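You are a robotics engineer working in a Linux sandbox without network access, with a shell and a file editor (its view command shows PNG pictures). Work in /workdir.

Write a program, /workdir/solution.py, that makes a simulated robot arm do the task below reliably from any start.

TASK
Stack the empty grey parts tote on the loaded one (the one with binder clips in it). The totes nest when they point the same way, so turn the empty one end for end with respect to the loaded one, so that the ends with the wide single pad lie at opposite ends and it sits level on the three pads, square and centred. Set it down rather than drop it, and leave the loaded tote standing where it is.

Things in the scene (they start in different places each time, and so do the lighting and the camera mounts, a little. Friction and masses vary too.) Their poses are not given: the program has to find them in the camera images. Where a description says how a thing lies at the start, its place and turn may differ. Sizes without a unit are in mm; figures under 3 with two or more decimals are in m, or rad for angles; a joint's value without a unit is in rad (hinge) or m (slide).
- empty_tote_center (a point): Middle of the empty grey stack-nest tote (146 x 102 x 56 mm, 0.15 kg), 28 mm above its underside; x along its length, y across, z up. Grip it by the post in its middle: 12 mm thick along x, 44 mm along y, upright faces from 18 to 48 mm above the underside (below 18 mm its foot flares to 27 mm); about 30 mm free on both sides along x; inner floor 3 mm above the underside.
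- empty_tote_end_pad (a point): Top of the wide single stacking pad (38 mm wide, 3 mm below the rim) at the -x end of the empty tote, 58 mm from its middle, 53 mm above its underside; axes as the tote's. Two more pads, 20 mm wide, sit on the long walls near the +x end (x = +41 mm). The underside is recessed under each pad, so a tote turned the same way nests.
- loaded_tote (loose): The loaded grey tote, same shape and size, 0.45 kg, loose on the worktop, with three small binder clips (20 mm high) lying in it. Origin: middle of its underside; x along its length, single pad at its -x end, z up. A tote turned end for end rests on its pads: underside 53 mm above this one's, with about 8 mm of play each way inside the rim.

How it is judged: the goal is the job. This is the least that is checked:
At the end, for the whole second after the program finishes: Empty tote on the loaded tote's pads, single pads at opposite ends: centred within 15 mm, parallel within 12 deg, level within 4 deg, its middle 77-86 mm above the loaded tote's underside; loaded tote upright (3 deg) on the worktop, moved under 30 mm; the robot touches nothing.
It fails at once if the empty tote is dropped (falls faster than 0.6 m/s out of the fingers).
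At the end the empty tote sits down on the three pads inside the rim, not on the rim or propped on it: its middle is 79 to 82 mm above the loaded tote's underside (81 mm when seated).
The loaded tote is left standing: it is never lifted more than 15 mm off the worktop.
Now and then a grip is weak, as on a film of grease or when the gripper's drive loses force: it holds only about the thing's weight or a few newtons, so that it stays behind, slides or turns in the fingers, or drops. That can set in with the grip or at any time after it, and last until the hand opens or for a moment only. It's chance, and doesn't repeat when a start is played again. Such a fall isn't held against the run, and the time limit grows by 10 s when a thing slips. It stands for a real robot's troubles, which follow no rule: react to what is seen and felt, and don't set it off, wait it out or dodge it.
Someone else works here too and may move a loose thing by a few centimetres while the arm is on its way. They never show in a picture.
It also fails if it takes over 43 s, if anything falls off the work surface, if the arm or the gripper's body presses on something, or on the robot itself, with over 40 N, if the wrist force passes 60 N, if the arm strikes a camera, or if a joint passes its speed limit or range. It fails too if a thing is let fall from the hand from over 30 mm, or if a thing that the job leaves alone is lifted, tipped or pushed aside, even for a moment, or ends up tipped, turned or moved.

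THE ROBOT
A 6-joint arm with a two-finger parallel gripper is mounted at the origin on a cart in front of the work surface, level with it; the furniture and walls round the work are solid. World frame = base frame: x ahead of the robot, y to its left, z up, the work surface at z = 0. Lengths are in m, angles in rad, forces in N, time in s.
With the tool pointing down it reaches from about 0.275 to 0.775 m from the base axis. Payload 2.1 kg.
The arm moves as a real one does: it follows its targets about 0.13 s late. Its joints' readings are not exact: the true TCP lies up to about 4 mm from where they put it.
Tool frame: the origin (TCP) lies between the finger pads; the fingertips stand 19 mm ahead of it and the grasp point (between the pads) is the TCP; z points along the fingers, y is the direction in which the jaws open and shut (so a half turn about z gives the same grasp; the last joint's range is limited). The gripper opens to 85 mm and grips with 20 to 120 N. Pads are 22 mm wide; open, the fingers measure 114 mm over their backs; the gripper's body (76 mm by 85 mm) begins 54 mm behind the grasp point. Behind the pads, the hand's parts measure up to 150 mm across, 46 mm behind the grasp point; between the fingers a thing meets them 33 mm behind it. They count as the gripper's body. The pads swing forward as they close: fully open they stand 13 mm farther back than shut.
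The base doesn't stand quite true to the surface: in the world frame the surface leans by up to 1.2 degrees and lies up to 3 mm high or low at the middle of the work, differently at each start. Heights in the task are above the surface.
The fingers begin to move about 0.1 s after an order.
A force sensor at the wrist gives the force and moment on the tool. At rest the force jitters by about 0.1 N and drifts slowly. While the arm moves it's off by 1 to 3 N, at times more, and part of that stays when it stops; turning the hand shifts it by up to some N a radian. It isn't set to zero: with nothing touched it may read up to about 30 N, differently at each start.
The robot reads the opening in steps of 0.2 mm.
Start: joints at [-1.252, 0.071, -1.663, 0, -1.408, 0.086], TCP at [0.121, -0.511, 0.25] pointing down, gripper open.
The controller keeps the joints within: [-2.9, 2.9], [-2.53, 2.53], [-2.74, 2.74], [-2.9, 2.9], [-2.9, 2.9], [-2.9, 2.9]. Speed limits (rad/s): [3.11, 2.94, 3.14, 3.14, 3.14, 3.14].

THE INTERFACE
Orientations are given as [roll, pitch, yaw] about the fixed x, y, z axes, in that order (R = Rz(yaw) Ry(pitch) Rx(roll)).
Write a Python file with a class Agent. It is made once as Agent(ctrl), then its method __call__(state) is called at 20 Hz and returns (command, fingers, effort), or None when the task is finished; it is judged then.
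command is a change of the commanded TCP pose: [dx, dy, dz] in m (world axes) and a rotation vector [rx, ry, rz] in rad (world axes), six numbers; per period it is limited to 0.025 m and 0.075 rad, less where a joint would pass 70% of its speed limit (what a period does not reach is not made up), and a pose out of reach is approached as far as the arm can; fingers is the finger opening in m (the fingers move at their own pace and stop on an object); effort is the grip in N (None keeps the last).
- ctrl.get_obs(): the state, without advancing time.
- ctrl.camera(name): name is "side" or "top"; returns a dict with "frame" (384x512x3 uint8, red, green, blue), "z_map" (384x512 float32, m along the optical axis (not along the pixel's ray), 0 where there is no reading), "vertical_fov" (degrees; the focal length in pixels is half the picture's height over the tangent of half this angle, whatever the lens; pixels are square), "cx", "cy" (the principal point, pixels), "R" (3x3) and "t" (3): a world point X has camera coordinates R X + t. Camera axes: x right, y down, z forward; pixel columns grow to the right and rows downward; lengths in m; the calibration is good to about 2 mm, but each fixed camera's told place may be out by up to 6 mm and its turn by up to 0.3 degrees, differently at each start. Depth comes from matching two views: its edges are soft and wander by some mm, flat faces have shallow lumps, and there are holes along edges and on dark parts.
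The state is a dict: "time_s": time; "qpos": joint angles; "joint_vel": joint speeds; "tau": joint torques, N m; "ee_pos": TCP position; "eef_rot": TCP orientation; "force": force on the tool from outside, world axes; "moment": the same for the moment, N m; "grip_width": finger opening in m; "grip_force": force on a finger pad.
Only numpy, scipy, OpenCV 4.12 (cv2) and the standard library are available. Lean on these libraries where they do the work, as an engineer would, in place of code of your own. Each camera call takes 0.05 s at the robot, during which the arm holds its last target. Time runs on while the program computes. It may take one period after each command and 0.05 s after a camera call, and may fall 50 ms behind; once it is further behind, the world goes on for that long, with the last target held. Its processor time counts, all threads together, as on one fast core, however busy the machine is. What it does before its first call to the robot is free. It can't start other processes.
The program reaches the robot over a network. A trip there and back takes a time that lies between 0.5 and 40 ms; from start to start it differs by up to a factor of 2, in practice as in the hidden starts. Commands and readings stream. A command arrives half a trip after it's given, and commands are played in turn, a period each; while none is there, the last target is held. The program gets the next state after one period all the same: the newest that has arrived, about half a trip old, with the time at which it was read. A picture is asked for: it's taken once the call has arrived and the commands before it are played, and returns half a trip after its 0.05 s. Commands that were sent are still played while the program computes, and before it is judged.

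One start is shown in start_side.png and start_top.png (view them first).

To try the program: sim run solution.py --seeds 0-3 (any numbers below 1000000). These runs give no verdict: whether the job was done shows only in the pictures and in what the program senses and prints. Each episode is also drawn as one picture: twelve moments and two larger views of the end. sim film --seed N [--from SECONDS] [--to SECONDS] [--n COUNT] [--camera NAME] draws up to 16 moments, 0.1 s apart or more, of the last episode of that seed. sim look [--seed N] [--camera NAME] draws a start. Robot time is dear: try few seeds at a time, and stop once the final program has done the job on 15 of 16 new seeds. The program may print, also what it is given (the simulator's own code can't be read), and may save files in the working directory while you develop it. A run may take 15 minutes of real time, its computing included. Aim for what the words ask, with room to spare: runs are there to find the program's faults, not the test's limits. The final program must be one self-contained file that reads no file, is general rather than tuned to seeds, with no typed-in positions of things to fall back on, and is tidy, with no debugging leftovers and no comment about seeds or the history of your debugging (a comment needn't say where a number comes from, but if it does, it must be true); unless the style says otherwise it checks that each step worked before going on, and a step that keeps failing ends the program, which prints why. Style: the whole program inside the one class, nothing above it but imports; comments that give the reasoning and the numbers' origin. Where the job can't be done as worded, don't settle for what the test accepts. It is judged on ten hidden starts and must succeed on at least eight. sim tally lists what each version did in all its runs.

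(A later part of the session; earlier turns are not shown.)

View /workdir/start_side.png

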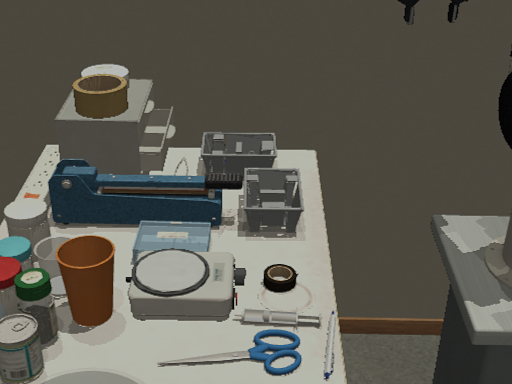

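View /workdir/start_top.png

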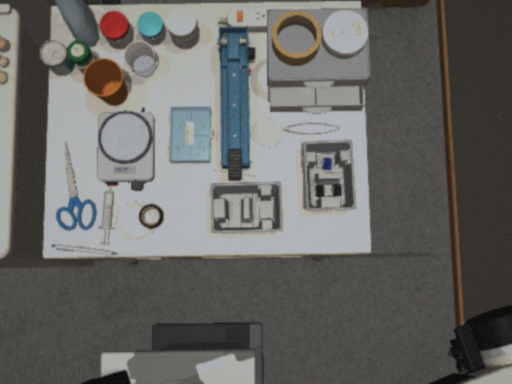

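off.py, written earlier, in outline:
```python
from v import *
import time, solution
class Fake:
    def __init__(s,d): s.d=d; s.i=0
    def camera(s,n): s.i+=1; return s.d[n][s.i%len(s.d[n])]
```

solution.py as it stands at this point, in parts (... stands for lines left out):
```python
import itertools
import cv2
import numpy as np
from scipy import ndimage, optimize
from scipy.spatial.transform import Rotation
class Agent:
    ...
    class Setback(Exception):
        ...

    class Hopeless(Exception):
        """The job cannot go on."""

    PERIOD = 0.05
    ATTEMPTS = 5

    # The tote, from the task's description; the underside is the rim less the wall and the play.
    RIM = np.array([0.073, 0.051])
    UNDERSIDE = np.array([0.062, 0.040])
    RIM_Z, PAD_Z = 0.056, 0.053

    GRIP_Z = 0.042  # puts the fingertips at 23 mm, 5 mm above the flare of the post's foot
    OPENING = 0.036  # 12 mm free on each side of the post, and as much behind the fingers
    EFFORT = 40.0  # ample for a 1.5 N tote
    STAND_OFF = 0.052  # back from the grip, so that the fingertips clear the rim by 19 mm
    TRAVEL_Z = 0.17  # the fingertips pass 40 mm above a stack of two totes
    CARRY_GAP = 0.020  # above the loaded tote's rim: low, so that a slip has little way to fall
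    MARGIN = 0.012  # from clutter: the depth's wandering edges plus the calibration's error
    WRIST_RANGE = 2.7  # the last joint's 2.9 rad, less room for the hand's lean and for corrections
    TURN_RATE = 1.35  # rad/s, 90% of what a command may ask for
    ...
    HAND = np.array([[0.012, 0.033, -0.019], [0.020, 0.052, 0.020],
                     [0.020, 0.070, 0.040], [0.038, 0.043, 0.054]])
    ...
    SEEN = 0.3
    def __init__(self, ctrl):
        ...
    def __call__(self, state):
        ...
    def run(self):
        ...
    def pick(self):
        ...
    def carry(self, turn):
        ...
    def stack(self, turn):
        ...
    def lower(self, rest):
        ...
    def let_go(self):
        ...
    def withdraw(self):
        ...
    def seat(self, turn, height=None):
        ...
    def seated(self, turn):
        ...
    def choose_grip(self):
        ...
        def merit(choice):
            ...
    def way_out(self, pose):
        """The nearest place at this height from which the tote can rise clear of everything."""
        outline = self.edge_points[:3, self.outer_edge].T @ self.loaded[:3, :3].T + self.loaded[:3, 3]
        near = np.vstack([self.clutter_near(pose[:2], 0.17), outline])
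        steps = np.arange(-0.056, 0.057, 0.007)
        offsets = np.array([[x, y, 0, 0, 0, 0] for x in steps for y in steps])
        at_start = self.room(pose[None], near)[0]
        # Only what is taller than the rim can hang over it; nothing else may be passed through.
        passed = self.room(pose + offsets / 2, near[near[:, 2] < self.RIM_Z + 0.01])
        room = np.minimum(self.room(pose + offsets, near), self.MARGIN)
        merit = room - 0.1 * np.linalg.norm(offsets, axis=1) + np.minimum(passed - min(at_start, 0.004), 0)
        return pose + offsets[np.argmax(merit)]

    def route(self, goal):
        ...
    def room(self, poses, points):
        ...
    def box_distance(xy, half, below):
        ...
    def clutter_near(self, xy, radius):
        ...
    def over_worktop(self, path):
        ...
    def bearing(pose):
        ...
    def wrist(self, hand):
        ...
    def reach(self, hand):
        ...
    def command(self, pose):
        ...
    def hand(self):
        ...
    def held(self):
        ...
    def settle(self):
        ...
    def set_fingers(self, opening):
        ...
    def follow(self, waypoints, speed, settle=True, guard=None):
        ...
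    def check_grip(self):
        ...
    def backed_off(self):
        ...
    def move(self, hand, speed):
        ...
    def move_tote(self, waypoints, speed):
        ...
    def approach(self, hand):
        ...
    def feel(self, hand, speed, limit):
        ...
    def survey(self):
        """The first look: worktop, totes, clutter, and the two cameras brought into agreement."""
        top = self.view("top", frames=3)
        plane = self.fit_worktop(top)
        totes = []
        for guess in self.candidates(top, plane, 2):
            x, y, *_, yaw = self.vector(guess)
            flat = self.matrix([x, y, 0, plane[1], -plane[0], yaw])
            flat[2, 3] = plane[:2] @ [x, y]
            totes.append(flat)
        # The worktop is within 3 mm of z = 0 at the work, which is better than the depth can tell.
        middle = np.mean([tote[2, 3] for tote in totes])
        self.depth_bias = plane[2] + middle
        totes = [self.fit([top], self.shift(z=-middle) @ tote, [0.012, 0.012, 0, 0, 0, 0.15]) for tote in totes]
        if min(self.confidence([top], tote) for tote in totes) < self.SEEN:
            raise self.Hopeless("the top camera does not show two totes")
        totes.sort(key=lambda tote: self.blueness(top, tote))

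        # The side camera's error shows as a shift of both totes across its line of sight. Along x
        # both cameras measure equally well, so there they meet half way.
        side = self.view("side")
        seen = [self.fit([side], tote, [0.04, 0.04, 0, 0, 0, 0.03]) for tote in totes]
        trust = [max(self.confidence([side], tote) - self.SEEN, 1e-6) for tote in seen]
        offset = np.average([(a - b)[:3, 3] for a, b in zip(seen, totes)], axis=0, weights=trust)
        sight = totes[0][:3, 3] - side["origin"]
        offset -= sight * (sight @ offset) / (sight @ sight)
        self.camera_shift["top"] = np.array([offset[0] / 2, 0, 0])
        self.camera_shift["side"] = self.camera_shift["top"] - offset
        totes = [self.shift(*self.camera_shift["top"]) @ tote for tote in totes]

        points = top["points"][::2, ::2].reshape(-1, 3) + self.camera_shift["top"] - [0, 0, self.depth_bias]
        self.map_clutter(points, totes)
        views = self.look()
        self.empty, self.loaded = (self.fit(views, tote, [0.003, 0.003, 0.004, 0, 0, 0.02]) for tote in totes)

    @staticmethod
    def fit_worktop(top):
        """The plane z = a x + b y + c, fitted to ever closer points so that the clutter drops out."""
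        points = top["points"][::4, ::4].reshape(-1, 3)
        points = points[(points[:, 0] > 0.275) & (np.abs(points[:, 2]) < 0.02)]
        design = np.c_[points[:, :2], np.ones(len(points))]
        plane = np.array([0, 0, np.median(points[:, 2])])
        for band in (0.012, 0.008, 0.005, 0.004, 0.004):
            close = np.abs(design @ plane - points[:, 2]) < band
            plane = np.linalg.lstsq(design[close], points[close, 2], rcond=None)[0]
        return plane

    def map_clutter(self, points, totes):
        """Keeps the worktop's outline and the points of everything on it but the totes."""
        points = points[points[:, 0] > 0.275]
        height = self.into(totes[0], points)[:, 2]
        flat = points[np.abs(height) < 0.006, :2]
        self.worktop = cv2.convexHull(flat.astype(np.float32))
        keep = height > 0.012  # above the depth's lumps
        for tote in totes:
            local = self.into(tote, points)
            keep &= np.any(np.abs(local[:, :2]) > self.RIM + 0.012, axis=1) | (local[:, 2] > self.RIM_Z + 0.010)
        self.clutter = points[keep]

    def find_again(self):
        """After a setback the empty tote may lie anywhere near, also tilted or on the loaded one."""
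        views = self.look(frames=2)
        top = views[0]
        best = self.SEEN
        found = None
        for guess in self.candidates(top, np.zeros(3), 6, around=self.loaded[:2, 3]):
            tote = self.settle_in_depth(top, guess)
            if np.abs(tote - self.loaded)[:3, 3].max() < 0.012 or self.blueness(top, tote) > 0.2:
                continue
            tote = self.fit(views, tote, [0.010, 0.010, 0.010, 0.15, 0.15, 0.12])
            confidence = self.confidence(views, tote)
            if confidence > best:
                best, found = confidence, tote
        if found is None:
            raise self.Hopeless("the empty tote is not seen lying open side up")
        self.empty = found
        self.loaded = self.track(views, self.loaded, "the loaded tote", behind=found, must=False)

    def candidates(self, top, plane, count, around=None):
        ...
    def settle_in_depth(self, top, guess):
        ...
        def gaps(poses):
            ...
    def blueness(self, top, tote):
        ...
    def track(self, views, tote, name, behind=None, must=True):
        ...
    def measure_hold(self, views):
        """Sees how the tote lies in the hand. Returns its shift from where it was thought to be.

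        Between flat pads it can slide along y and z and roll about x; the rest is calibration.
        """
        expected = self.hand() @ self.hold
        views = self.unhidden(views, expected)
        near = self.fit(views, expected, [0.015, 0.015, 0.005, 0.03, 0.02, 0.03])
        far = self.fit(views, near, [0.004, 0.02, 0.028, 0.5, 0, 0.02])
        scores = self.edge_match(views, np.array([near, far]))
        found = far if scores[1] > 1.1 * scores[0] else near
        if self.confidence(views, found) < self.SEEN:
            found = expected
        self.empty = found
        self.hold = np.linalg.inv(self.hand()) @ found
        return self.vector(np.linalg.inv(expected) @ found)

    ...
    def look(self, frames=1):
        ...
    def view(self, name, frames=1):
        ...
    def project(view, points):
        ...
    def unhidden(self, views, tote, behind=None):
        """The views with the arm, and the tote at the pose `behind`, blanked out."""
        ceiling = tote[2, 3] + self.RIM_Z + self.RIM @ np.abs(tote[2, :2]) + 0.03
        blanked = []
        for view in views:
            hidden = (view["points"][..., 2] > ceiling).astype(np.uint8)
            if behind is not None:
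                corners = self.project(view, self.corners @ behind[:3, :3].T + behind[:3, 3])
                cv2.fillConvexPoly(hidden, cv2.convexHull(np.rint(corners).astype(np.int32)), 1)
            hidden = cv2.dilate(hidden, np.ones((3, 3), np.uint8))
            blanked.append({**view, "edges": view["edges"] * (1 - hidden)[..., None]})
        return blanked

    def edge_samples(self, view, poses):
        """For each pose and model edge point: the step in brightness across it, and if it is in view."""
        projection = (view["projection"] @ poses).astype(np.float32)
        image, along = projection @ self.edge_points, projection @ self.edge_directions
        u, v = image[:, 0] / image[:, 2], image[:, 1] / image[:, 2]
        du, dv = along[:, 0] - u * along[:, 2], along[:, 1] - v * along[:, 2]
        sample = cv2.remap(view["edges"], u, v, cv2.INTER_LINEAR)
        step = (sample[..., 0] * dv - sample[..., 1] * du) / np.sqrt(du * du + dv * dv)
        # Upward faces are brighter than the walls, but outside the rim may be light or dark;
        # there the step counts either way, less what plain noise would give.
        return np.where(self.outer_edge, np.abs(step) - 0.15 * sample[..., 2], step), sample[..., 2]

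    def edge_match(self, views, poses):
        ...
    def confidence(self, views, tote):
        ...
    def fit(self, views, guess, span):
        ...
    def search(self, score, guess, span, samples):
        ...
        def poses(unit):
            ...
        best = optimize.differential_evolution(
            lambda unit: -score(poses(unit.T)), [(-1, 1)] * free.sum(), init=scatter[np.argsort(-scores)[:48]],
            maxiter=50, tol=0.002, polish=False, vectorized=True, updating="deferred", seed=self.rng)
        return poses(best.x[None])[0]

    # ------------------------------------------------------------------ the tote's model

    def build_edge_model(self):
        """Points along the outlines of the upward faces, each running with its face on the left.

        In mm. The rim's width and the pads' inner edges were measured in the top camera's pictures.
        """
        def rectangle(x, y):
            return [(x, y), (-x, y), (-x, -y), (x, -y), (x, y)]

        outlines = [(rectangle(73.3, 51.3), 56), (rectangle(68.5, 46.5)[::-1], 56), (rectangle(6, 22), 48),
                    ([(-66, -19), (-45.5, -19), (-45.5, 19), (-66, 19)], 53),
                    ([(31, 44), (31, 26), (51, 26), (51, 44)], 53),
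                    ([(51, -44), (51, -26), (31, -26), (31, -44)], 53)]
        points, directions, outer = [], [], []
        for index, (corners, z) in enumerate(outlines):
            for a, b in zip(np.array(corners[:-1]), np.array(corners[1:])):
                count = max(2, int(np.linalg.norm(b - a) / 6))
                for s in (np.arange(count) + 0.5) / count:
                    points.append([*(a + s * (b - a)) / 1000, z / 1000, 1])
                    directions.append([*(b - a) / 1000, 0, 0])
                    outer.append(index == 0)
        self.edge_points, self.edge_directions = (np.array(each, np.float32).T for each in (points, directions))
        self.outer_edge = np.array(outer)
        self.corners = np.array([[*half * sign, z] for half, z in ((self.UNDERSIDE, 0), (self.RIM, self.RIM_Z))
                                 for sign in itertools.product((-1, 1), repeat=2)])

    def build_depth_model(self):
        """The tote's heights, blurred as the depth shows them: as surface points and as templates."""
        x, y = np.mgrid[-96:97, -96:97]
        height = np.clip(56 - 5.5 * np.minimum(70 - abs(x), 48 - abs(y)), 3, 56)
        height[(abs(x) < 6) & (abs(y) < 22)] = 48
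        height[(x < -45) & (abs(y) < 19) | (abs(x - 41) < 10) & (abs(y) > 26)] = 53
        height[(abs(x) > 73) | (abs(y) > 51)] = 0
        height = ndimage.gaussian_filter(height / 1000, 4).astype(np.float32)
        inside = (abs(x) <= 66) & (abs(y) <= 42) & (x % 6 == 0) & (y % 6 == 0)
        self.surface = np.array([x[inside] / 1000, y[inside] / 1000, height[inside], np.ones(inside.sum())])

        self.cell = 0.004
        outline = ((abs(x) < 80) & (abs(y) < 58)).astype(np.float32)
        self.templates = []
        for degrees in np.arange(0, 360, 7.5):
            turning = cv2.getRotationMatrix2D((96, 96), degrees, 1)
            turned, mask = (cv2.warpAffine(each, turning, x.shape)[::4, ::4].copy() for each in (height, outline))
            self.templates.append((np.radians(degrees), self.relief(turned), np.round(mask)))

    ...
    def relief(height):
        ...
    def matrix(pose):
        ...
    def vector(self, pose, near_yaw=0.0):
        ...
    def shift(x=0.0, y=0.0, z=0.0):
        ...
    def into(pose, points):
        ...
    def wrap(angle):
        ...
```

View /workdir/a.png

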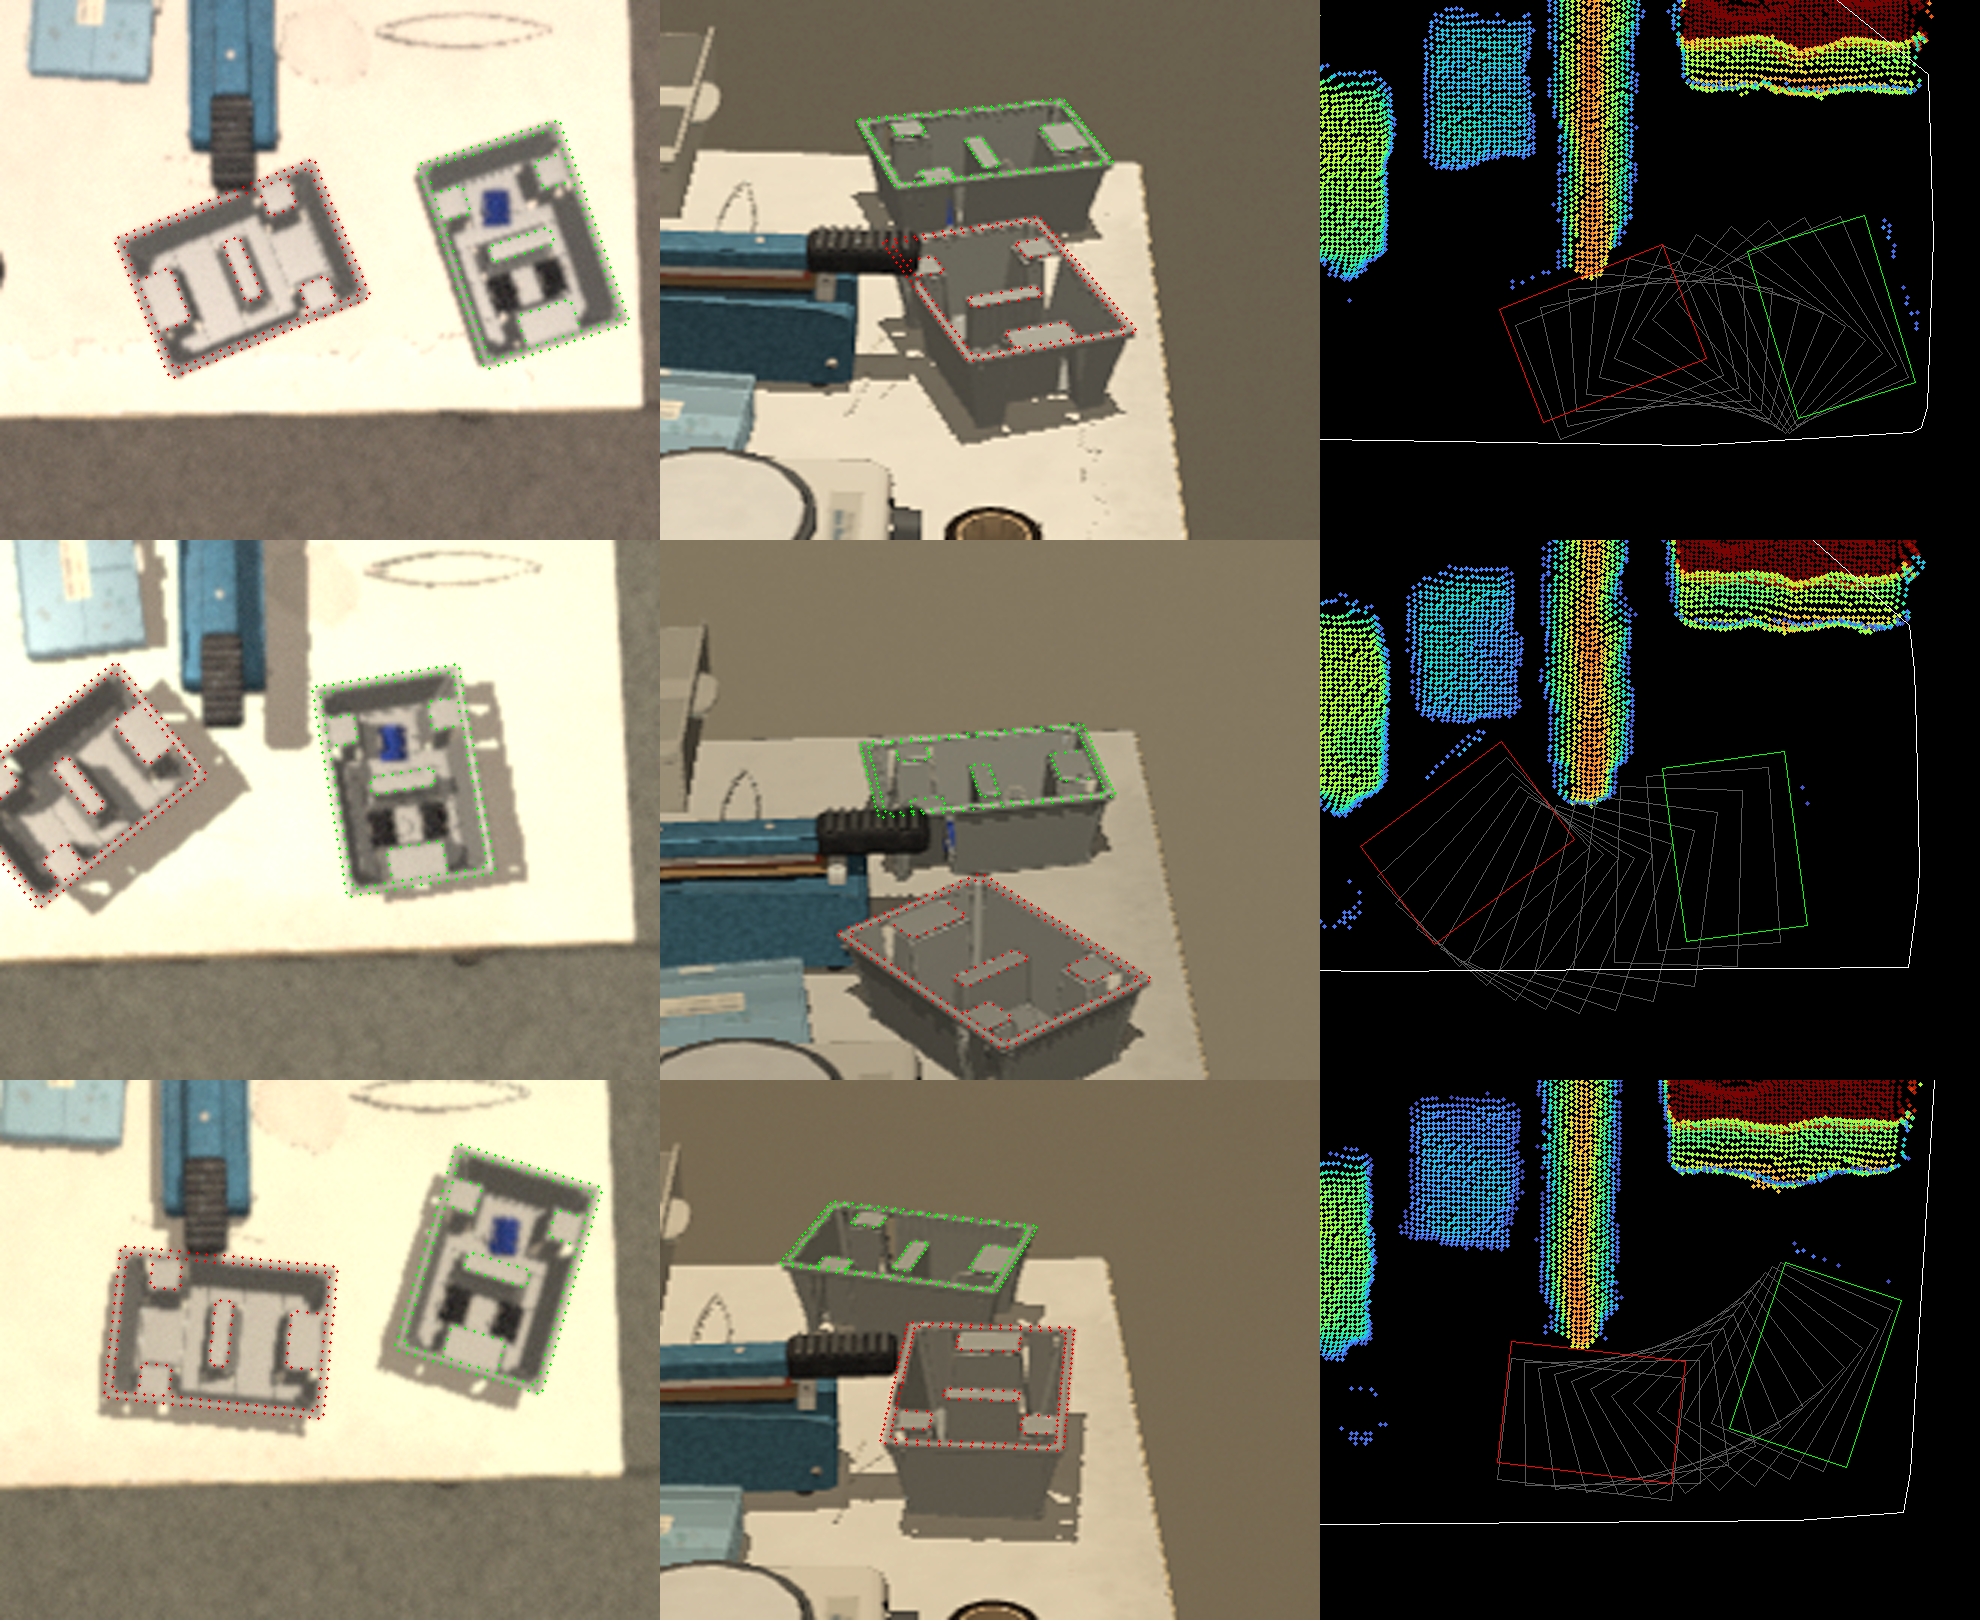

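```bash
cd /workdir; python3 - <<'E'
s=open('solution.py').read()
s=s.replace('''        points = top["points"][::2, ::2].reshape(-1, 3) + self.camera_shift["top"] - [0, 0, self.depth_bias]
        self.map_clutter(points, totes)
        views = self.look()
        self.empty, self.loaded = (self.fit(views, tote, [0.003, 0.003, 0.004, 0, 0, 0.02]) for tote in totes)
''','''        views = self.look(frames=3)
        self.empty, self.loaded = (self.fit(views, tote, [0.003, 0.003, 0.004, 0, 0, 0.02]) for tote in totes)
        self.map_clutter(views[0])
''')
s=s.replace('top = self.view("top", frames=3)','top = self.view("top", frames=2)')
a=s.index('    def map_clutter'); b=s.index('    def find_again')
s=s[:a]+'''    def map_clutter(self, top):
        """Keeps the worktop's outline and the points of everything on it but the totes."""
        # Soft edges make a tall thing look slimmer than it is. Each point of a slope is moved,
        # along its ray, to the top or the foot of that slope, whichever is nearer.
        z = top["points"][..., 2]
        crest, foot = ndimage.maximum_filter(z, 7), ndimage.minimum_filter(z, 7)
        sharp = np.where(z > 0.4 * crest + 0.6 * foot, crest, foot)
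        origin = top["origin"]
        points = origin + (top["points"] - origin) * ((sharp - origin[2]) / (z - origin[2]))[..., None]
        points = points[::2, ::2].reshape(-1, 3)
        points = points[points[:, 0] > 0.275]
        height = self.into(self.empty, points)[:, 2]
        self.worktop = cv2.convexHull(points[np.abs(height) < 0.006, :2].astype(np.float32))
        keep = height > 0.014  # above the depth's lumps
        for tote in (self.empty, self.loaded):
            local = self.into(tote, points)
            keep &= np.any(np.abs(local[:, :2]) > self.RIM + 0.014, axis=1) | (local[:, 2] > self.RIM_Z + 0.014)
        self.clutter = points[keep]

'''+s[b:]
open('solution.py','w').write(s)
E
cat > devbase.py <<'E'
import sys; sys.path.insert(0,'/workdir')
import numpy as np, pickle, time, solution
np.set_printoptions(precision=1,suppress=True,linewidth=200)
K=np.array([1e3]*3+[57.3]*3)
class Tap:
    def __init__(s,c): s.c=c; s.shots=[]
    def camera(s,n): r=s.c.camera(n); s.shots.append((n,r)); return r
class Dev(solution.Agent):
    def __init__(s,c):
        s.tap=Tap(c); super().__init__(s.tap); s.log=[]; s.ev=[]; s.name='/workdir/data/run_%d.pkl'%(time.time_ns()//1000%10**10); print(s.name); s.n=0
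    def save(s): pickle.dump(dict(log=s.log,ev=s.ev,shots=s.tap.shots,shift=s.camera_shift,bias=s.depth_bias,clutter=s.clutter),open(s.name,'wb'))
    def __call__(s,st):
        r=super().__call__(st); s.log.append((st,s.target.copy(),s.fingers))
        if r is None or len(s.ev)!=s.n: s.n=len(s.ev); s.save()
        if r is None: print('  FINAL',s.vector(np.linalg.inv(s.loaded@s.matrix([0,0,0,0,0,np.pi]))@s.empty)*K)
        return r
    def note(s,tag,*a):
        s.ev.append((tag,s.state['time_s'],len(s.tap.shots),s.empty,s.loaded,a)); print('%5.1f'%s.state['time_s'],tag,*a)
    def survey(s): super().survey(); s.note('survey',s.vector(s.empty)*K,s.vector(s.loaded)*K)
    def find_again(s):
        try: super().find_again()
        finally: s.note('again',s.vector(s.empty)*K,s.vector(s.loaded)*K)
    def choose_grip(s): g,t=super().choose_grip(); s.note('grip',s.vector(g)*K,round(t,2)); return g,t
    def way_out(s,p): f=super().way_out(p); print('      out',((f-p)*K)[:2]); return f
    def route(s,g): r=super().route(g); print('      route zmax %.0f xmin %.0f turn %.0f'%(r[:,2].max()*1e3,r[:,0].min()*1e3,(r[-1,5]-r[0,5])*57.3)); return r
    def track(s,views,tote,name,behind=None,must=True):
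        f=super().track(views,tote,name,behind,must); V=s.unhidden(views,tote,behind)
        if 'empty' in name: s.empty=f
        else: s.loaded=f
        s.note(name[4:9],(s.vector(np.linalg.inv(tote)@f)*K)[[0,1,5]],'conf %.2f'%s.confidence(V,f),'n',[int(s.edge_samples(v,f[None])[1].sum()) for v in V]); return f
    def measure_hold(s,views):
        d=super().measure_hold(views); s.note('hold',d*K,'conf %.2f'%s.confidence(s.unhidden(views,s.empty),s.empty),'w %.1f f %.0f q6 %.2f'%(s.state['grip_width']*1e3,s.state['grip_force'],s.state['qpos'][5])); return d
    def seated(s,t): r=super().seated(t); print('      seated',r,s.vector(np.linalg.inv(s.seat(t))@s.empty)*K); return r
E
cat > dev.py <<'E'
import sys; sys.path.insert(0,'/workdir')
from devbase import Dev
class Agent(Dev): pass
E
OMP_NUM_THREADS=1 python3 off.py | grep -E "out|route|grip"; sim run dev.py --seeds 1-3
```

```text
grip [ 0.      0.      0.042  -0.      0.      1.5708] 3.141592653589793 0.007526636000000031
out [-0.021 -0.014  0.     0.     0.     0.   ] 0.02307843799999998
route 0.07618120366827039 0.4217475814727398 -1.6465262619718808 0.005954305000000049
grip [ 0.      0.      0.042  -0.      0.     -1.5708] 3.141592653589793 0.014706821000000758
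out [ 0. -0.  0.  0.  0.  0.] 0.09464337300000025
route 0.07380186600396188 0.4130414758994348 1.0550041576124318 0.0908408000000005
grip [ 0.      0.      0.042  -0.      0.     -1.5708] 3.141592653589793 0.007166835999999677
out [-0.014  0.014  0.     0.     0.     0.   ] 0.018146214000001493
route 0.07538989136162255 0.4279879981471585 1.368472808870055 0.0043497439999988785
grip [ 0.      0.      0.042  -0.      0.      1.5708] 3.141592653589793 0.007254516000003264
out [-0.007  0.     0.     0.     0.     0.   ] 0.019659064999999032
route 0.07527715298716295 0.43102333521127667 -1.6786239857597214 0.004732643999993513
grip [ 0.      0.      0.042  -0.      0.     -1.5708] 3.141592653589793 0.007445235000005823
out [0. 0. 0. 0. 0. 0.] 0.02644434999999845
route 0.07412080346853796 0.4186046071749834 -2.7461151915828226 0.04462760500000229
grip [ 0.      0.      0.042  -0.      0.      1.5708] 3.141592653589793 0.006048264999989783
out [ 0. -0.  0.  0.  0.  0.] 0.015878921000009427
route 0.07586504873575872 0.42799271564633673 1.5375206957319052 0.003001241999996296
seed 1: ran (14.67 s, 0.88 s of it while the program computed)
  peaks (forces smoothed over 0.04 s; joint_speed as a share of its limit): {'wrist_N': 3.54, 'joint_speed': 0.52}
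  printed:
    /workdir/data/run_1786512746.pkl
      0.0 survey [ 442.1 -126.3   -0.3    0.2    0.9   83.4] [ 481.9 -313.    -0.7    0.2    0.9  -18.4]
      0.0 grip [  0.   0.  42.  -0.   0. -90.] 3.14
      3.0 empty [0.6 0.5 0.4] conf 0.55 n [110, 188]
          out [-14.   7.]
      7.1 hold [ 4.3  0.1 -1.4  0.1 -0.5  0.2] conf 0.52 w 11.5 f 24 q6 -0.06
      7.1 loade [-0.4  0.1 -0.2] conf 0.59 n [204, 114]
          route zmax 75 xmin 428 turn 78
      9.0 hold [-1.  -4.8  1.4  0.   0.6  0.2] conf 0.44 w 11.5 f 24 q6 -1.74
      9.0 loade [0. 0. 0.] conf 0.18 n [28, 123]
     11.4 hold [ 0.5 -0.3  0.6 -0.1 -0.2 -0.3] conf 0.43 w 11.5 f 24 q6 -1.74
     11.4 loade [-4.   4.   0.8] conf 0.32 n [27, 62]
          seated True [-3.6  4.1 -0.4 -0.1 -0.2 -1.1]
     13.1 loade [ 0. -0.  0.] conf 0.30 n [27, 62]
          seated True [-3.9  4.9 -0.7  0.  -0.4 -1.8]
          seated True [-3.9  4.9 -0.7  0.  -0.4 -1.8]
    The empty tote sits on the loaded one's pads.
      FINAL [-3.9  4.9 52.3  0.  -0.4 -1.8]
seed 2: ran (15.86 s, 1.03 s of it while the program computed)
  peaks (forces smoothed over 0.04 s; joint_speed as a share of its limit): {'wrist_N': 11.13, 'joint_speed': 0.48}; upsets: ['empty_tote was moved 19 mm at 2.4 s']
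  printed:
    /workdir/data/run_1786440182.pkl
      0.0 survey [467.7 -22.1   2.8   1.   -0.3 126.9] [ 464.6 -245.    -2.2    1.    -0.3    7.6]
      0.0 grip [  0.   0.  42.  -0.   0. -90.] 3.14
      3.2 empty [-17.5  -7.8   0.1] conf 0.58 n [124, 182]
      3.2 grip [  0.    0.   42.9   8.6  -0.  -90. ] 3.14
      4.3 empty [-0.  -0.1  0.2] conf 0.53 n [135, 181]
          out [-7.  7.]
      8.3 hold [-5.8  1.3 -1.6 -0.2  0.3 -0. ] conf 0.62 w 11.1 f 43 q6 -0.54
      8.3 loade [0.  0.1 0.2] conf 0.61 n [204, 89]
          route zmax 74 xmin 406 turn 61
     10.5 hold [-2.3  6.6  1.5 -0.5  0.4 -0.4] conf 0.40 w 11.1 f 43 q6 -1.98
     10.5 loade [-0.1  0.  -0.3] conf 0.55 n [40, 128]
     12.7 hold [ 1.   1.  -1.   1.7 -0.6 -0.8] conf 0.41 w 11.1 f 44 q6 -1.95
     12.7 loade [ 0.   2.4 -0.3] conf 0.54 n [22, 65]
          seated True [ 0.6  3.9  1.   1.7 -0.6 -0.5]
     14.3 loade [-0.2 -1.7 -0. ] conf 0.57 n [22, 64]
          seated True [ 0.5  2.2  0.8  0.9 -0.1  0.1]
          seated True [ 0.5  2.2  0.8  0.9 -0.1  0.1]
    The empty tote sits on the loaded one's pads.
      FINAL [ 0.5  2.2 53.8  0.9 -0.1  0.1]
seed 3: ran (16.56 s, 1.04 s of it while the program computed)
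  peaks (forces smoothed over 0.04 s; joint_speed as a share of its limit): {'wrist_N': 7.57, 'joint_speed': 0.37}; upsets: ['empty_tote was moved 25 mm at 1.8 s']
  printed:
    /workdir/data/run_1786491876.pkl
      0.0 survey [ 442.8 -135.8   -0.3    0.    -1.   -68.8] [ 456.6 -326.4   -0.     0.    -1.    17. ]
      0.0 grip [ 0.  0. 42. -0.  0. 90.] 3.14
      2.9 empty [-24.3  -4.    0.3] conf 0.40 n [86, 195]
      2.9 grip [ 0.  0. 42. -0.  0. 90.] 3.14
      4.0 empty [ 0.5 -0.1 -0.7] conf 0.35 n [112, 184]
          out [-14. -14.]
      8.2 hold [ 7.   0.1  0.4  0.1 -0.  -0.9] conf 0.45 w 11.1 f 42 q6 -0.57
      8.2 loade [-0.1 -0.  -0. ] conf 0.63 n [204, 78]
          route zmax 76 xmin 419 turn -93
     10.5 hold [-5.6  7.6  2.9 -1.1  1.1 -0.2] conf 0.36 w 11.1 f 42 q6 0.71
     10.5 loade [ 0.6 -0.2  0.2] conf 0.33 n [40, 133]
          route zmax 79 xmin 456 turn 0
     11.3 hold [ 1.5 -0.2 -1.9 -1.4 -0.8 -1.4] conf 0.42 w 11.1 f 42 q6 0.74
     11.3 loade [-0.  0.  0.] conf 0.28 n [21, 121]
     13.4 hold [-0.7  1.1  0.1  0.5  0.5  0. ] conf 0.43 w 11.1 f 44 q6 0.73
     13.4 loade [-1.9  3.   1.1] conf 0.33 n [36, 74]
          seated True [-2.6  4.6  1.5  0.5  0.5 -1.1]
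     15.0 loade [-0.2 -0.7  0.6] conf 0.36 n [40, 65]
          seated True [-2.1  4.6  0.5 -0.  -0.2 -0.3]
          seated True [-2.1  4.6  0.5 -0.  -0.2 -0.3]
    The empty tote sits on the loaded one's pads.
      FINAL [-2.1  4.6 53.5 -0.  -0.2 -0.3]
seed 1 drawn, picture: /workdir/pics/film_12_1.png
seed 2 drawn, picture: /workdir/pics/film_12_2.png
seed 3 drawn, picture: /workdir/pics/film_12_3.png
3 run
```

```bash
cd /workdir; cat > show.py <<'E'
from off import *
import sys
def views_at(r,n):
    a=solution.Agent(None); a.camera_shift=r['shift']; a.depth_bias=r['bias']; a.clutter=r['clutter']
    last={k:c for k,c in r['shots'][:n]}
    a.ctrl=Fake({k:[c] for k,c in last.items()}); return a,a.look()
def crop(a,v,poses,c,k=4,w=125,h=125,mask=None):
    x0,y0=(a.project(v,c)-[w/2,h/2]).astype(int)
    f=v['frame'].copy()
    if mask is not None: f[...,2]+=40*(1-mask)
    im=cv2.resize(np.clip(f[y0:y0+h,x0:x0+w,::-1]*1.5,0,255).astype('uint8'),None,fx=k,fy=k,interpolation=2)
    for T,col in zip(poses,((0,0,255),(0,255,0))):
        for p in a.project(v,(T[:3]@a.edge_points).T): cv2.circle(im,(int((p[0]-x0+.5)*k),int((p[1]-y0+.5)*k)),1,col,-1)
    return im
if __name__=='__main__':
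  rows=[]
  for f in sys.argv[1:]:
    r=pickle.load(open(glob.glob('data/run_*'+f+'*')[0],'rb')); ev=[e for e in r['ev'] if e[0]=='loade']; row=[]
    for e,cams in ((ev[1],(0,1)),(ev[-2],(1,)),(ev[-1],(1,))):
        a,V=views_at(r,e[2]); M=a.unhidden(V,e[4],e[3])
        for i in cams: row.append(crop(a,V[i],e[3:5],e[4][:3,3]+[0,0,.06],mask=M[i]['edges'][...,2]))
    rows.append(np.hstack(row))
  cv2.imwrite('a.png',np.vstack(rows))
E
python3 show.py 512746 440182 491876
```

View /workdir/a.png

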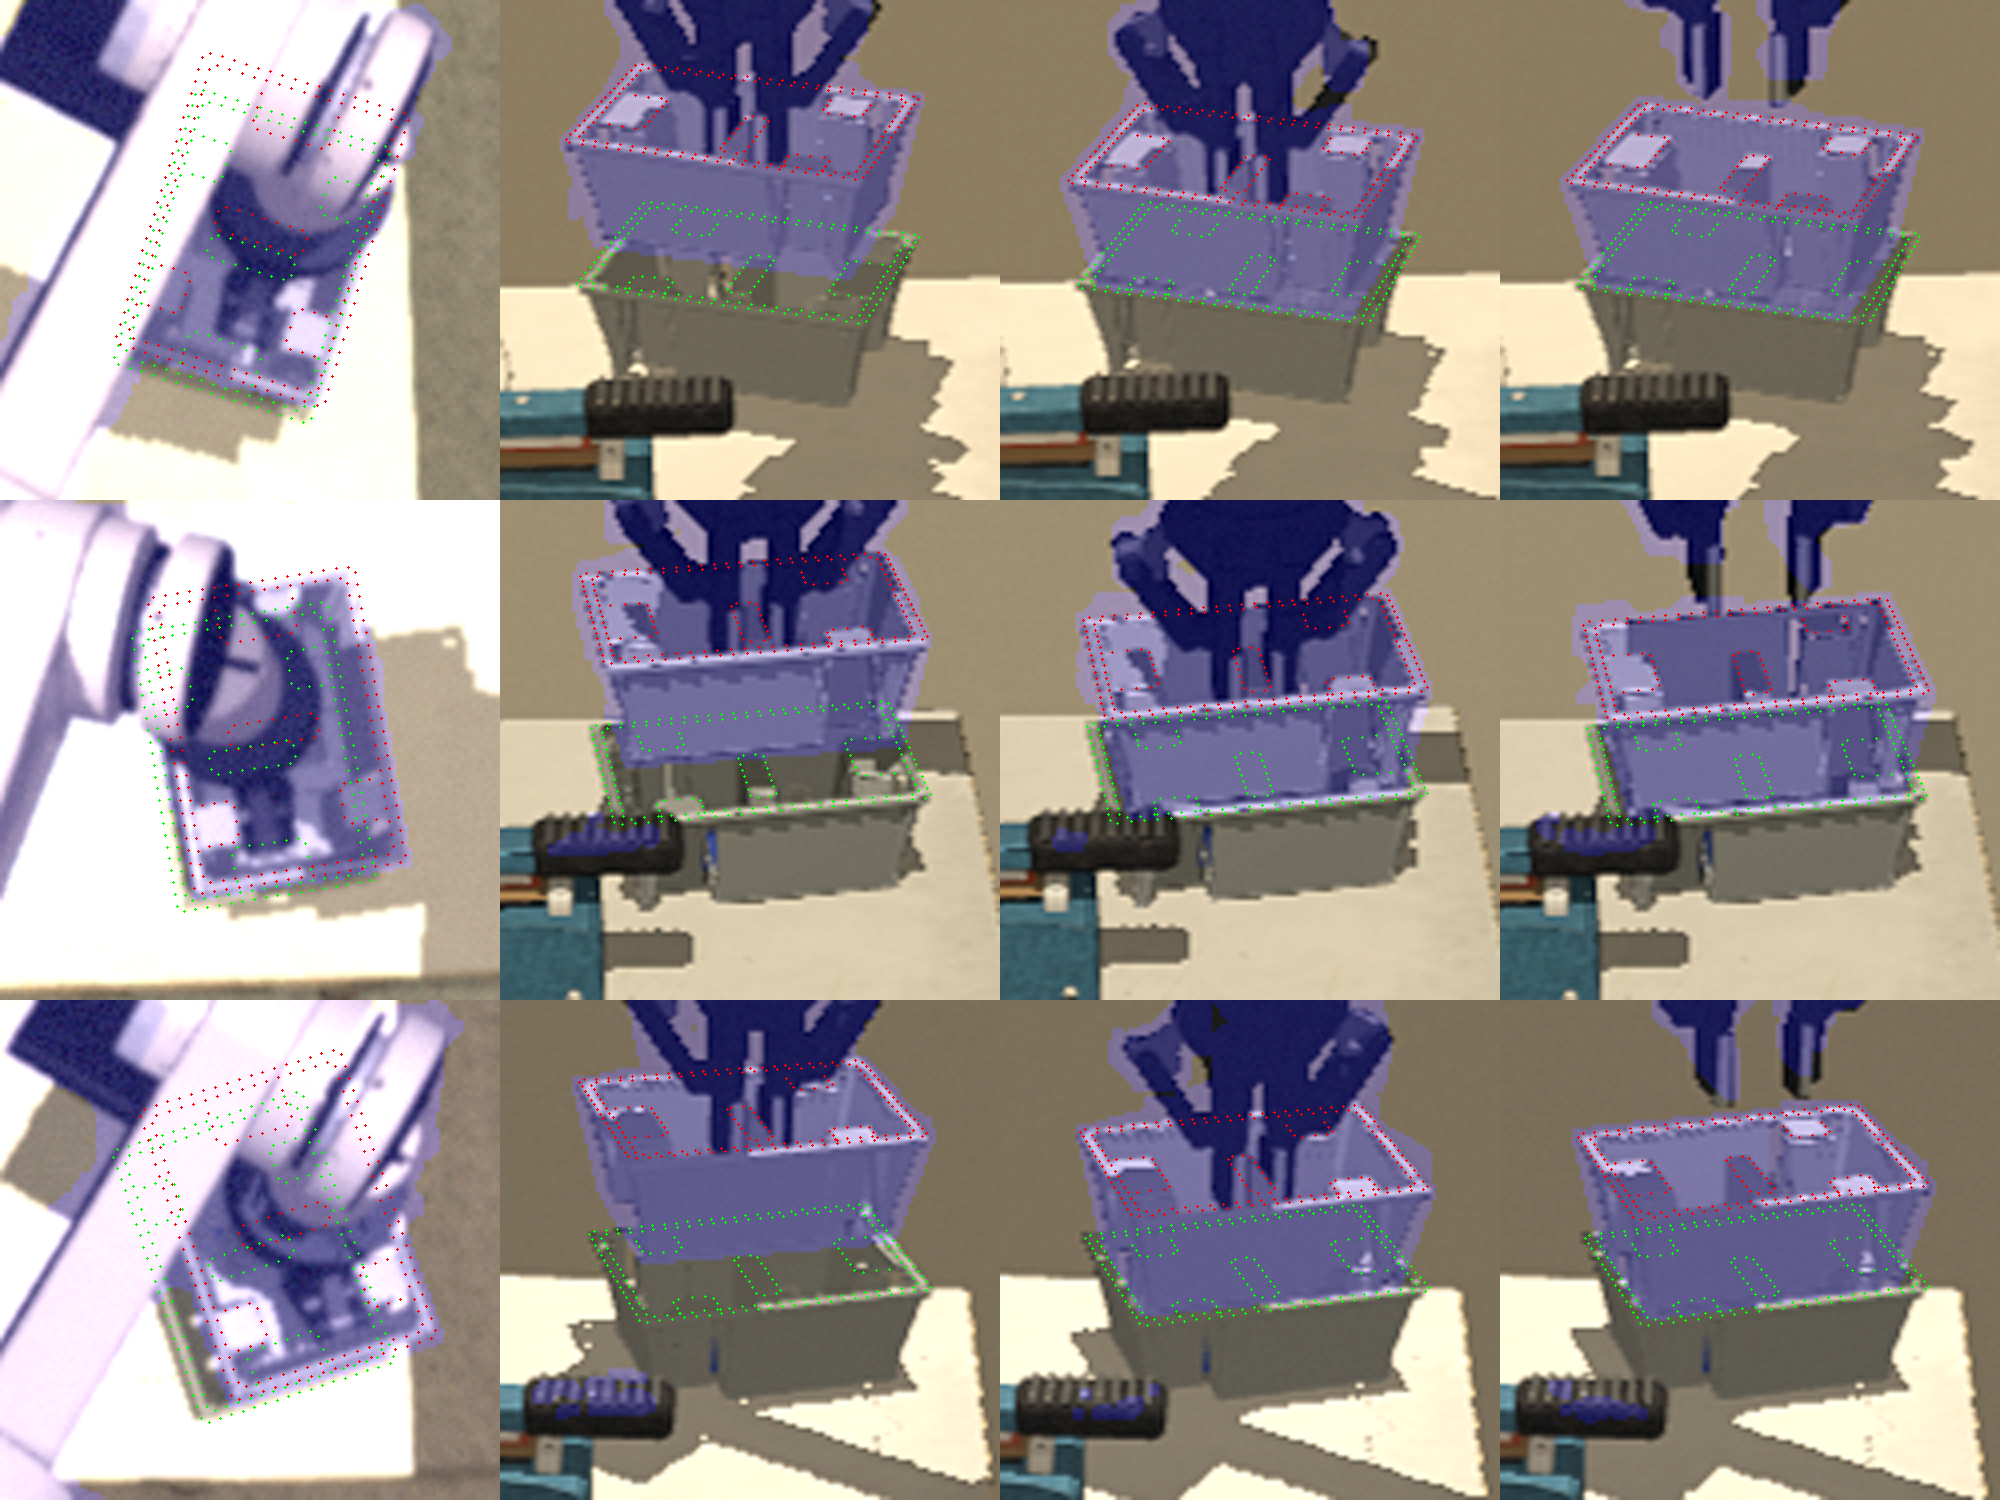

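```bash
cd /workdir; cat > body.py <<'E'
from off import *
from scipy import optimize
S=[];ims=[]
for d in load():
    a=solution.Agent(Fake(d)); a.state=d['st']; a.survey(); V=a.look()
    S+= [(a,V[1],a.empty),(a,V[1],a.loaded)]
    f=np.array([x['frame'] for x in d['side']],float).mean(3); print('noise',f.std(0,ddof=1)[120:250,200:330].mean(),f.mean(0)[120:250,200:330].mean())
def sc(q,part):
    bx,by,tx,ty=q; tot=0;n=0
    for a,v,T in S:
        c=a.into(T,v['origin'])
        P=[];D=[]
        for sx in(-1,1):
            for sy in(-1,1):
                b=np.array([sx*bx,sy*by,0])/1e3;t=np.array([sx*tx,sy*ty,50])/1e3
                if part==0 and ((np.array([sx,0,-.2])@c>0)!=(np.array([0,sy,-.2])@c>0)):
                    for s in np.linspace(.1,.9,9):P.append(b+s*(t-b));D.append(t-b)
        if part==1:
          for s in(-1,1):
            if np.array([s,0,-.2])@c>0:
                for y in np.linspace(-32,32,9):P.append(np.array([s*bx,y,0])/1e3);D.append([0,1,0])
            if np.array([0,s,-.2])@c>0:
                for x in np.linspace(-50,25,9):P.append(np.array([x,s*by,0])/1e3);D.append([1,0,0])
        if not P: continue
        P=np.array(P);D=np.array(D);W=lambda P:a.project(v,P@T[:3,:3].T+T[:3,3])
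        uv=W(P);t=W(P+D*.01)-uv;t/=np.linalg.norm(t,axis=1,keepdims=True)
        g=cv2.remap(v['edges'],uv[None],None,1)[0]; tot+=abs(g[:,0]*t[:,1]-g[:,1]*t[:,0]).sum();n+=len(P)
    return -tot/n
for part in(0,1):
    r=optimize.differential_evolution(sc,[(54,68),(32,46),(64,74),(42,52)],args=(part,),maxiter=25,popsize=8,polish=False);print(r.x,r.fun)
E
python3 body.py
```

```text
noise 0.3700646693171846 99.43528106508877
noise 0.39098461935486106 88.82836785009863
noise 0.392558290251687 89.59179980276134
noise 0.3913218176003475 88.84541420118343
noise 0.37765668562910093 101.33624753451676
noise 0.3734232408344994 92.30469428007889
[60.0778 37.7995 71.0186 45.3005] -0.7209129929542542
[59.1455 37.5383 68.6841 44.5156] -0.5766892433166504
```

```bash
cd /workdir; python3 - <<'E'
s=open('solution.py').read()
def rep(a,b,n=1):
    global s
    assert s.count(a)>=1,a
    s=s.replace(a,b)
a=s.index('    def build_edge_model'); b=s.index('    def build_depth_model')
s=s[:a]+'''    def build_edge_model(self):
        """Points along the tote's edges, in mm. Sizes that the task doesn't give were measured in pictures.

        Each edge has the normals of its two faces, and shows when just one of them faces the camera.
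        """
        def rectangle(x, y):
            return [(x, y), (-x, y), (-x, -y), (x, -y), (x, y)]

        # The upward faces' outlines, each running with its face on the left.
        up, down = (0, 0, 1), (0, 0, -1)
        outlines = [(rectangle(73.3, 51.3), 56), (rectangle(68.5, 46.5)[::-1], 56), (rectangle(6, 22), 48),
                    ([(-66, -19), (-45.5, -19), (-45.5, 19), (-66, 19)], 53),
                    ([(31, 44), (31, 26), (51, 26), (51, 44)], 53),
                    ([(51, -44), (51, -26), (31, -26), (31, -44)], 53)]
        edges = [((*a, z), (*b, z), up, down, index == 0)
                 for index, (corners, z) in enumerate(outlines) for a, b in zip(corners, corners[1:])]
        # The walls' corners and feet, which still show when the rim is shaded by a tote above it.
        for x, y in itertools.product((-1, 1), repeat=2):
            end, flank = (x, 0, -0.2), (0, y, -0.15)
            edges += [((60 * x, 38 * y, 0), (70.5 * x, 45.5 * y, 50), end, flank, True),
                      ((59.5 * x, 0, 0), (59.5 * x, 36 * y, 0), end, down, True),
                      ((0, 37.5 * y, 0), (56 * x, 37.5 * y, 0), flank, down, True)]

        points, directions, planes, outer = [], [], [], []
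        for a, b, face, other_face, is_outer in edges:
            a, b = np.array([a, b]) / 1000
            count = max(2, int(np.linalg.norm(b - a) / 0.006))
            for point in np.linspace(a, b, 2 * count + 1)[1::2]:
                points.append([*point, 1])
                directions.append([*(b - a), 0])
                planes.append([[*normal, -point @ normal] for normal in (face, other_face)])
                outer.append(is_outer)
        self.edge_points, self.edge_directions = (np.array(each, np.float32).T for each in (points, directions))
        self.edge_faces = np.array(planes, np.float32).transpose(1, 2, 0)
        self.outer_edge = np.array(outer)
        self.corners = np.array([[*half * sign, z] for half, z in ((self.UNDERSIDE, 0), (self.RIM, self.RIM_Z))
                                 for sign in itertools.product((-1, 1), repeat=2)])

'''+s[b:]
rep('''        # Upward faces are brighter than the walls, but outside the rim may be light or dark;
        # there the step counts either way, less what plain noise would give.
        return np.where(self.outer_edge, np.abs(step) - 0.15 * sample[..., 2], step), sample[..., 2]
''','''        facing = (np.linalg.inv(poses) @ np.r_[view["origin"], 1]).astype(np.float32) @ self.edge_faces > 0
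        shows = facing[0] != facing[1]
        # Upward faces are brighter than the walls, but the background may be light or dark;
        # against it a step counts either way, less what chance would give.
        step = np.where(self.outer_edge, np.abs(step) - 0.2 * sample[..., 2], step)
        return step * shows, sample[..., 2] * shows
''')
rep("0.08 ** 2","0.05 ** 2")
rep("UNDERSIDE = np.array([0.062, 0.040])","UNDERSIDE = np.array([0.060, 0.038])")
rep("the underside is the rim less the wall and the play.","the underside is the rim less its 5 mm width and the play.")
rep('''            hidden = (view["points"][..., 2] > ceiling).astype(np.uint8)
''','''            hidden = cv2.dilate((view["points"][..., 2] > ceiling).astype(np.uint8), np.ones((3, 3), np.uint8))
''')
rep('''                corners = self.project(view, self.corners @ behind[:3, :3].T + behind[:3, 3])
                cv2.fillConvexPoly(hidden, cv2.convexHull(np.rint(corners).astype(np.int32)), 1)
            hidden = cv2.dilate(hidden, np.ones((3, 3), np.uint8))
''','''                corners = self.project(view, self.corners @ behind[:3, :3].T + behind[:3, 3])
                cv2.fillConvexPoly(hidden, cv2.convexHull(np.rint(corners).astype(np.int32)), 1)
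''')
rep("near = self.fit(views, expected, [0.015, 0.015, 0.005, 0.03, 0.02, 0.03])","near = self.fit(views, expected, [0.018, 0.018, 0.001, 0, 0, 0.02])")
rep("far = self.fit(views, near, [0.004, 0.02, 0.028, 0.5, 0, 0.02])","far = self.fit(views, near, [0.008, 0.02, 0.028, 0.5, 0, 0.02])")
rep('''        outline = self.edge_points[:3, self.outer_edge].T @ self.loaded[:3, :3].T + self.loaded[:3, 3]
        near = np.vstack([self.clutter_near(pose[:2], 0.17), outline])''','''        near = np.vstack([self.clutter_near(pose[:2], 0.17), (self.loaded[:3] @ self.edge_points).T])''')
open('solution.py','w').write(s)
E
cat > t1.py <<'E'
from show import *
np.set_printoptions(precision=1,suppress=True,linewidth=200)
K=np.array([1e3]*3+[57.3]*3); rng=np.random.default_rng(1)
for f in sys.argv[1:]:
    r=pickle.load(open(glob.glob('data/run_*'+f+'*')[0],'rb')); ev=[e for e in r['ev'] if e[0]=='loade']; L=r['ev'][0][4]
    for e in ev:
        a,V=views_at(r,e[2]); M=a.unhidden(V,L,e[3]); t=time.process_time()
        n=a.fit(M,L,[.004,.004,0,0,0,.03]); out=[];rat=[]
        for i in range(8):
            th=rng.uniform(0,7);m=rng.uniform(.015,.04); P=L@a.matrix([m*np.cos(th),m*np.sin(th),0,0,0,rng.uniform(-.15,.15)])
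            nn=a.fit(M,P,[.004,.004,0,0,0,.03]); F=a.fit(M,P,[.055,.055,0,0,0,.35]); out.append(np.linalg.norm((np.linalg.inv(L)@F)[:2,3])*1e3); s=a.edge_match(M,np.array([nn,F])); rat.append(s[1]/s[0])
        print(f,round(e[1],1),(a.vector(np.linalg.inv(L)@n)*K)[[0,1,5]],'conf %.2f'%a.confidence(M,n),np.array(out),np.array(rat),'%.2f'%((time.process_time()-t)/8))
E
OMP_NUM_THREADS=1 python3 t1.py 512746 440182 491876
```

```text
512746 7.1 [-0.3 -0.1 -0. ] conf 0.61 [0.4 0.4 0.5 0.3 0.4 0.4 0.4 0.5] [ 6.6  5.2 19.7  3.4  5.4  2.6  2.8  3.8] 0.10
512746 9.0 [-1.9  3.4 -0.8] conf 0.28 [3.9 3.8 4.  4.  3.9 4.  4.  3.8] [ 3.5  1.3  4.9 11.8  2.1  5.3  3.1  3.5] 0.11
512746 11.4 [-3.   3.5 -0.3] conf 0.33 [4.6 4.6 4.6 4.6 4.5 4.6 4.5 4.5] [9.2 3.5 2.4 7.1 1.5 7.9 2.5 3.2] 0.10
512746 13.1 [-2.  -0.8 -0.7] conf 0.36 [2.1 2.  2.2 2.1 2.2 2.1 2.1 4. ] [  2.8   3.2 436.5   2.    2.7   4.6   2.4   2.8] 0.10
440182 8.3 [-0.1  0.1  0.4] conf 0.64 [0.2 0.2 0.2 0.1 0.2 0.2 0.2 0.2] [10.3  5.6  9.6  7.3 48.2  5.5  2.1  4.3] 0.10
440182 10.5 [-0.1  0.3  0.4] conf 0.50 [0.3 0.4 0.4 0.4 0.4 0.4 0.3 0.2] [3.7 3.5 5.7 3.3 6.8 7.7 3.5 2. ] 0.11
440182 12.7 [0.2 0.6 0.8] conf 0.52 [0.7 0.7 0.7 0.6 0.6 0.7 0.7 0.8] [2.7 9.2 5.7 3.2 1.7 6.7 3.5 2.8] 0.11
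440182 14.3 [-0.4  0.4  0.5] conf 0.52 [0.5 0.5 0.5 0.5 0.6 0.4 0.4 0.5] [12.7  2.5  5.   3.7 16.4  2.7  5.5  4.2] 0.11
491876 8.2 [-0.2 -0.1 -0.1] conf 0.65 [0.5 0.5 0.5 0.4 0.6 0.6 0.5 0.3] [ 7.2  2.8  6.3  6.9  8.7 10.4  9.8 13.3] 0.10
491876 10.5 [-1.1 -0.6 -0.4] conf 0.40 [1.4 1.2 1.4 1.2 1.3 1.3 1.3 1.3] [ 2.1  4.5  2.5  2.9  5.3  5.4 10.5  8.8] 0.11
491876 11.3 [-1.4 -0.2 -0.5] conf 0.36 [1.4 1.4 1.4 1.4 1.4 1.5 1.5 1.6] [6.5 4.9 2.4 3.2 2.  2.1 3.1 2.6] 0.10
491876 13.4 [-0.4  1.9  1.7] conf 0.43 [2.3 2.2 2.2 2.2 2.2 2.2 2.3 2.2] [ 2.4 42.5  3.9  2.5  5.3  5.   6.1 44.8] 0.11
491876 15.0 [-2.7  0.4  1.6] conf 0.42 [1.6 1.7 1.7 2.9 1.7 1.7 1.7 1.7] [4.4 1.9 4.5 2.4 8.7 2.1 4.4 4.6] 0.11
```

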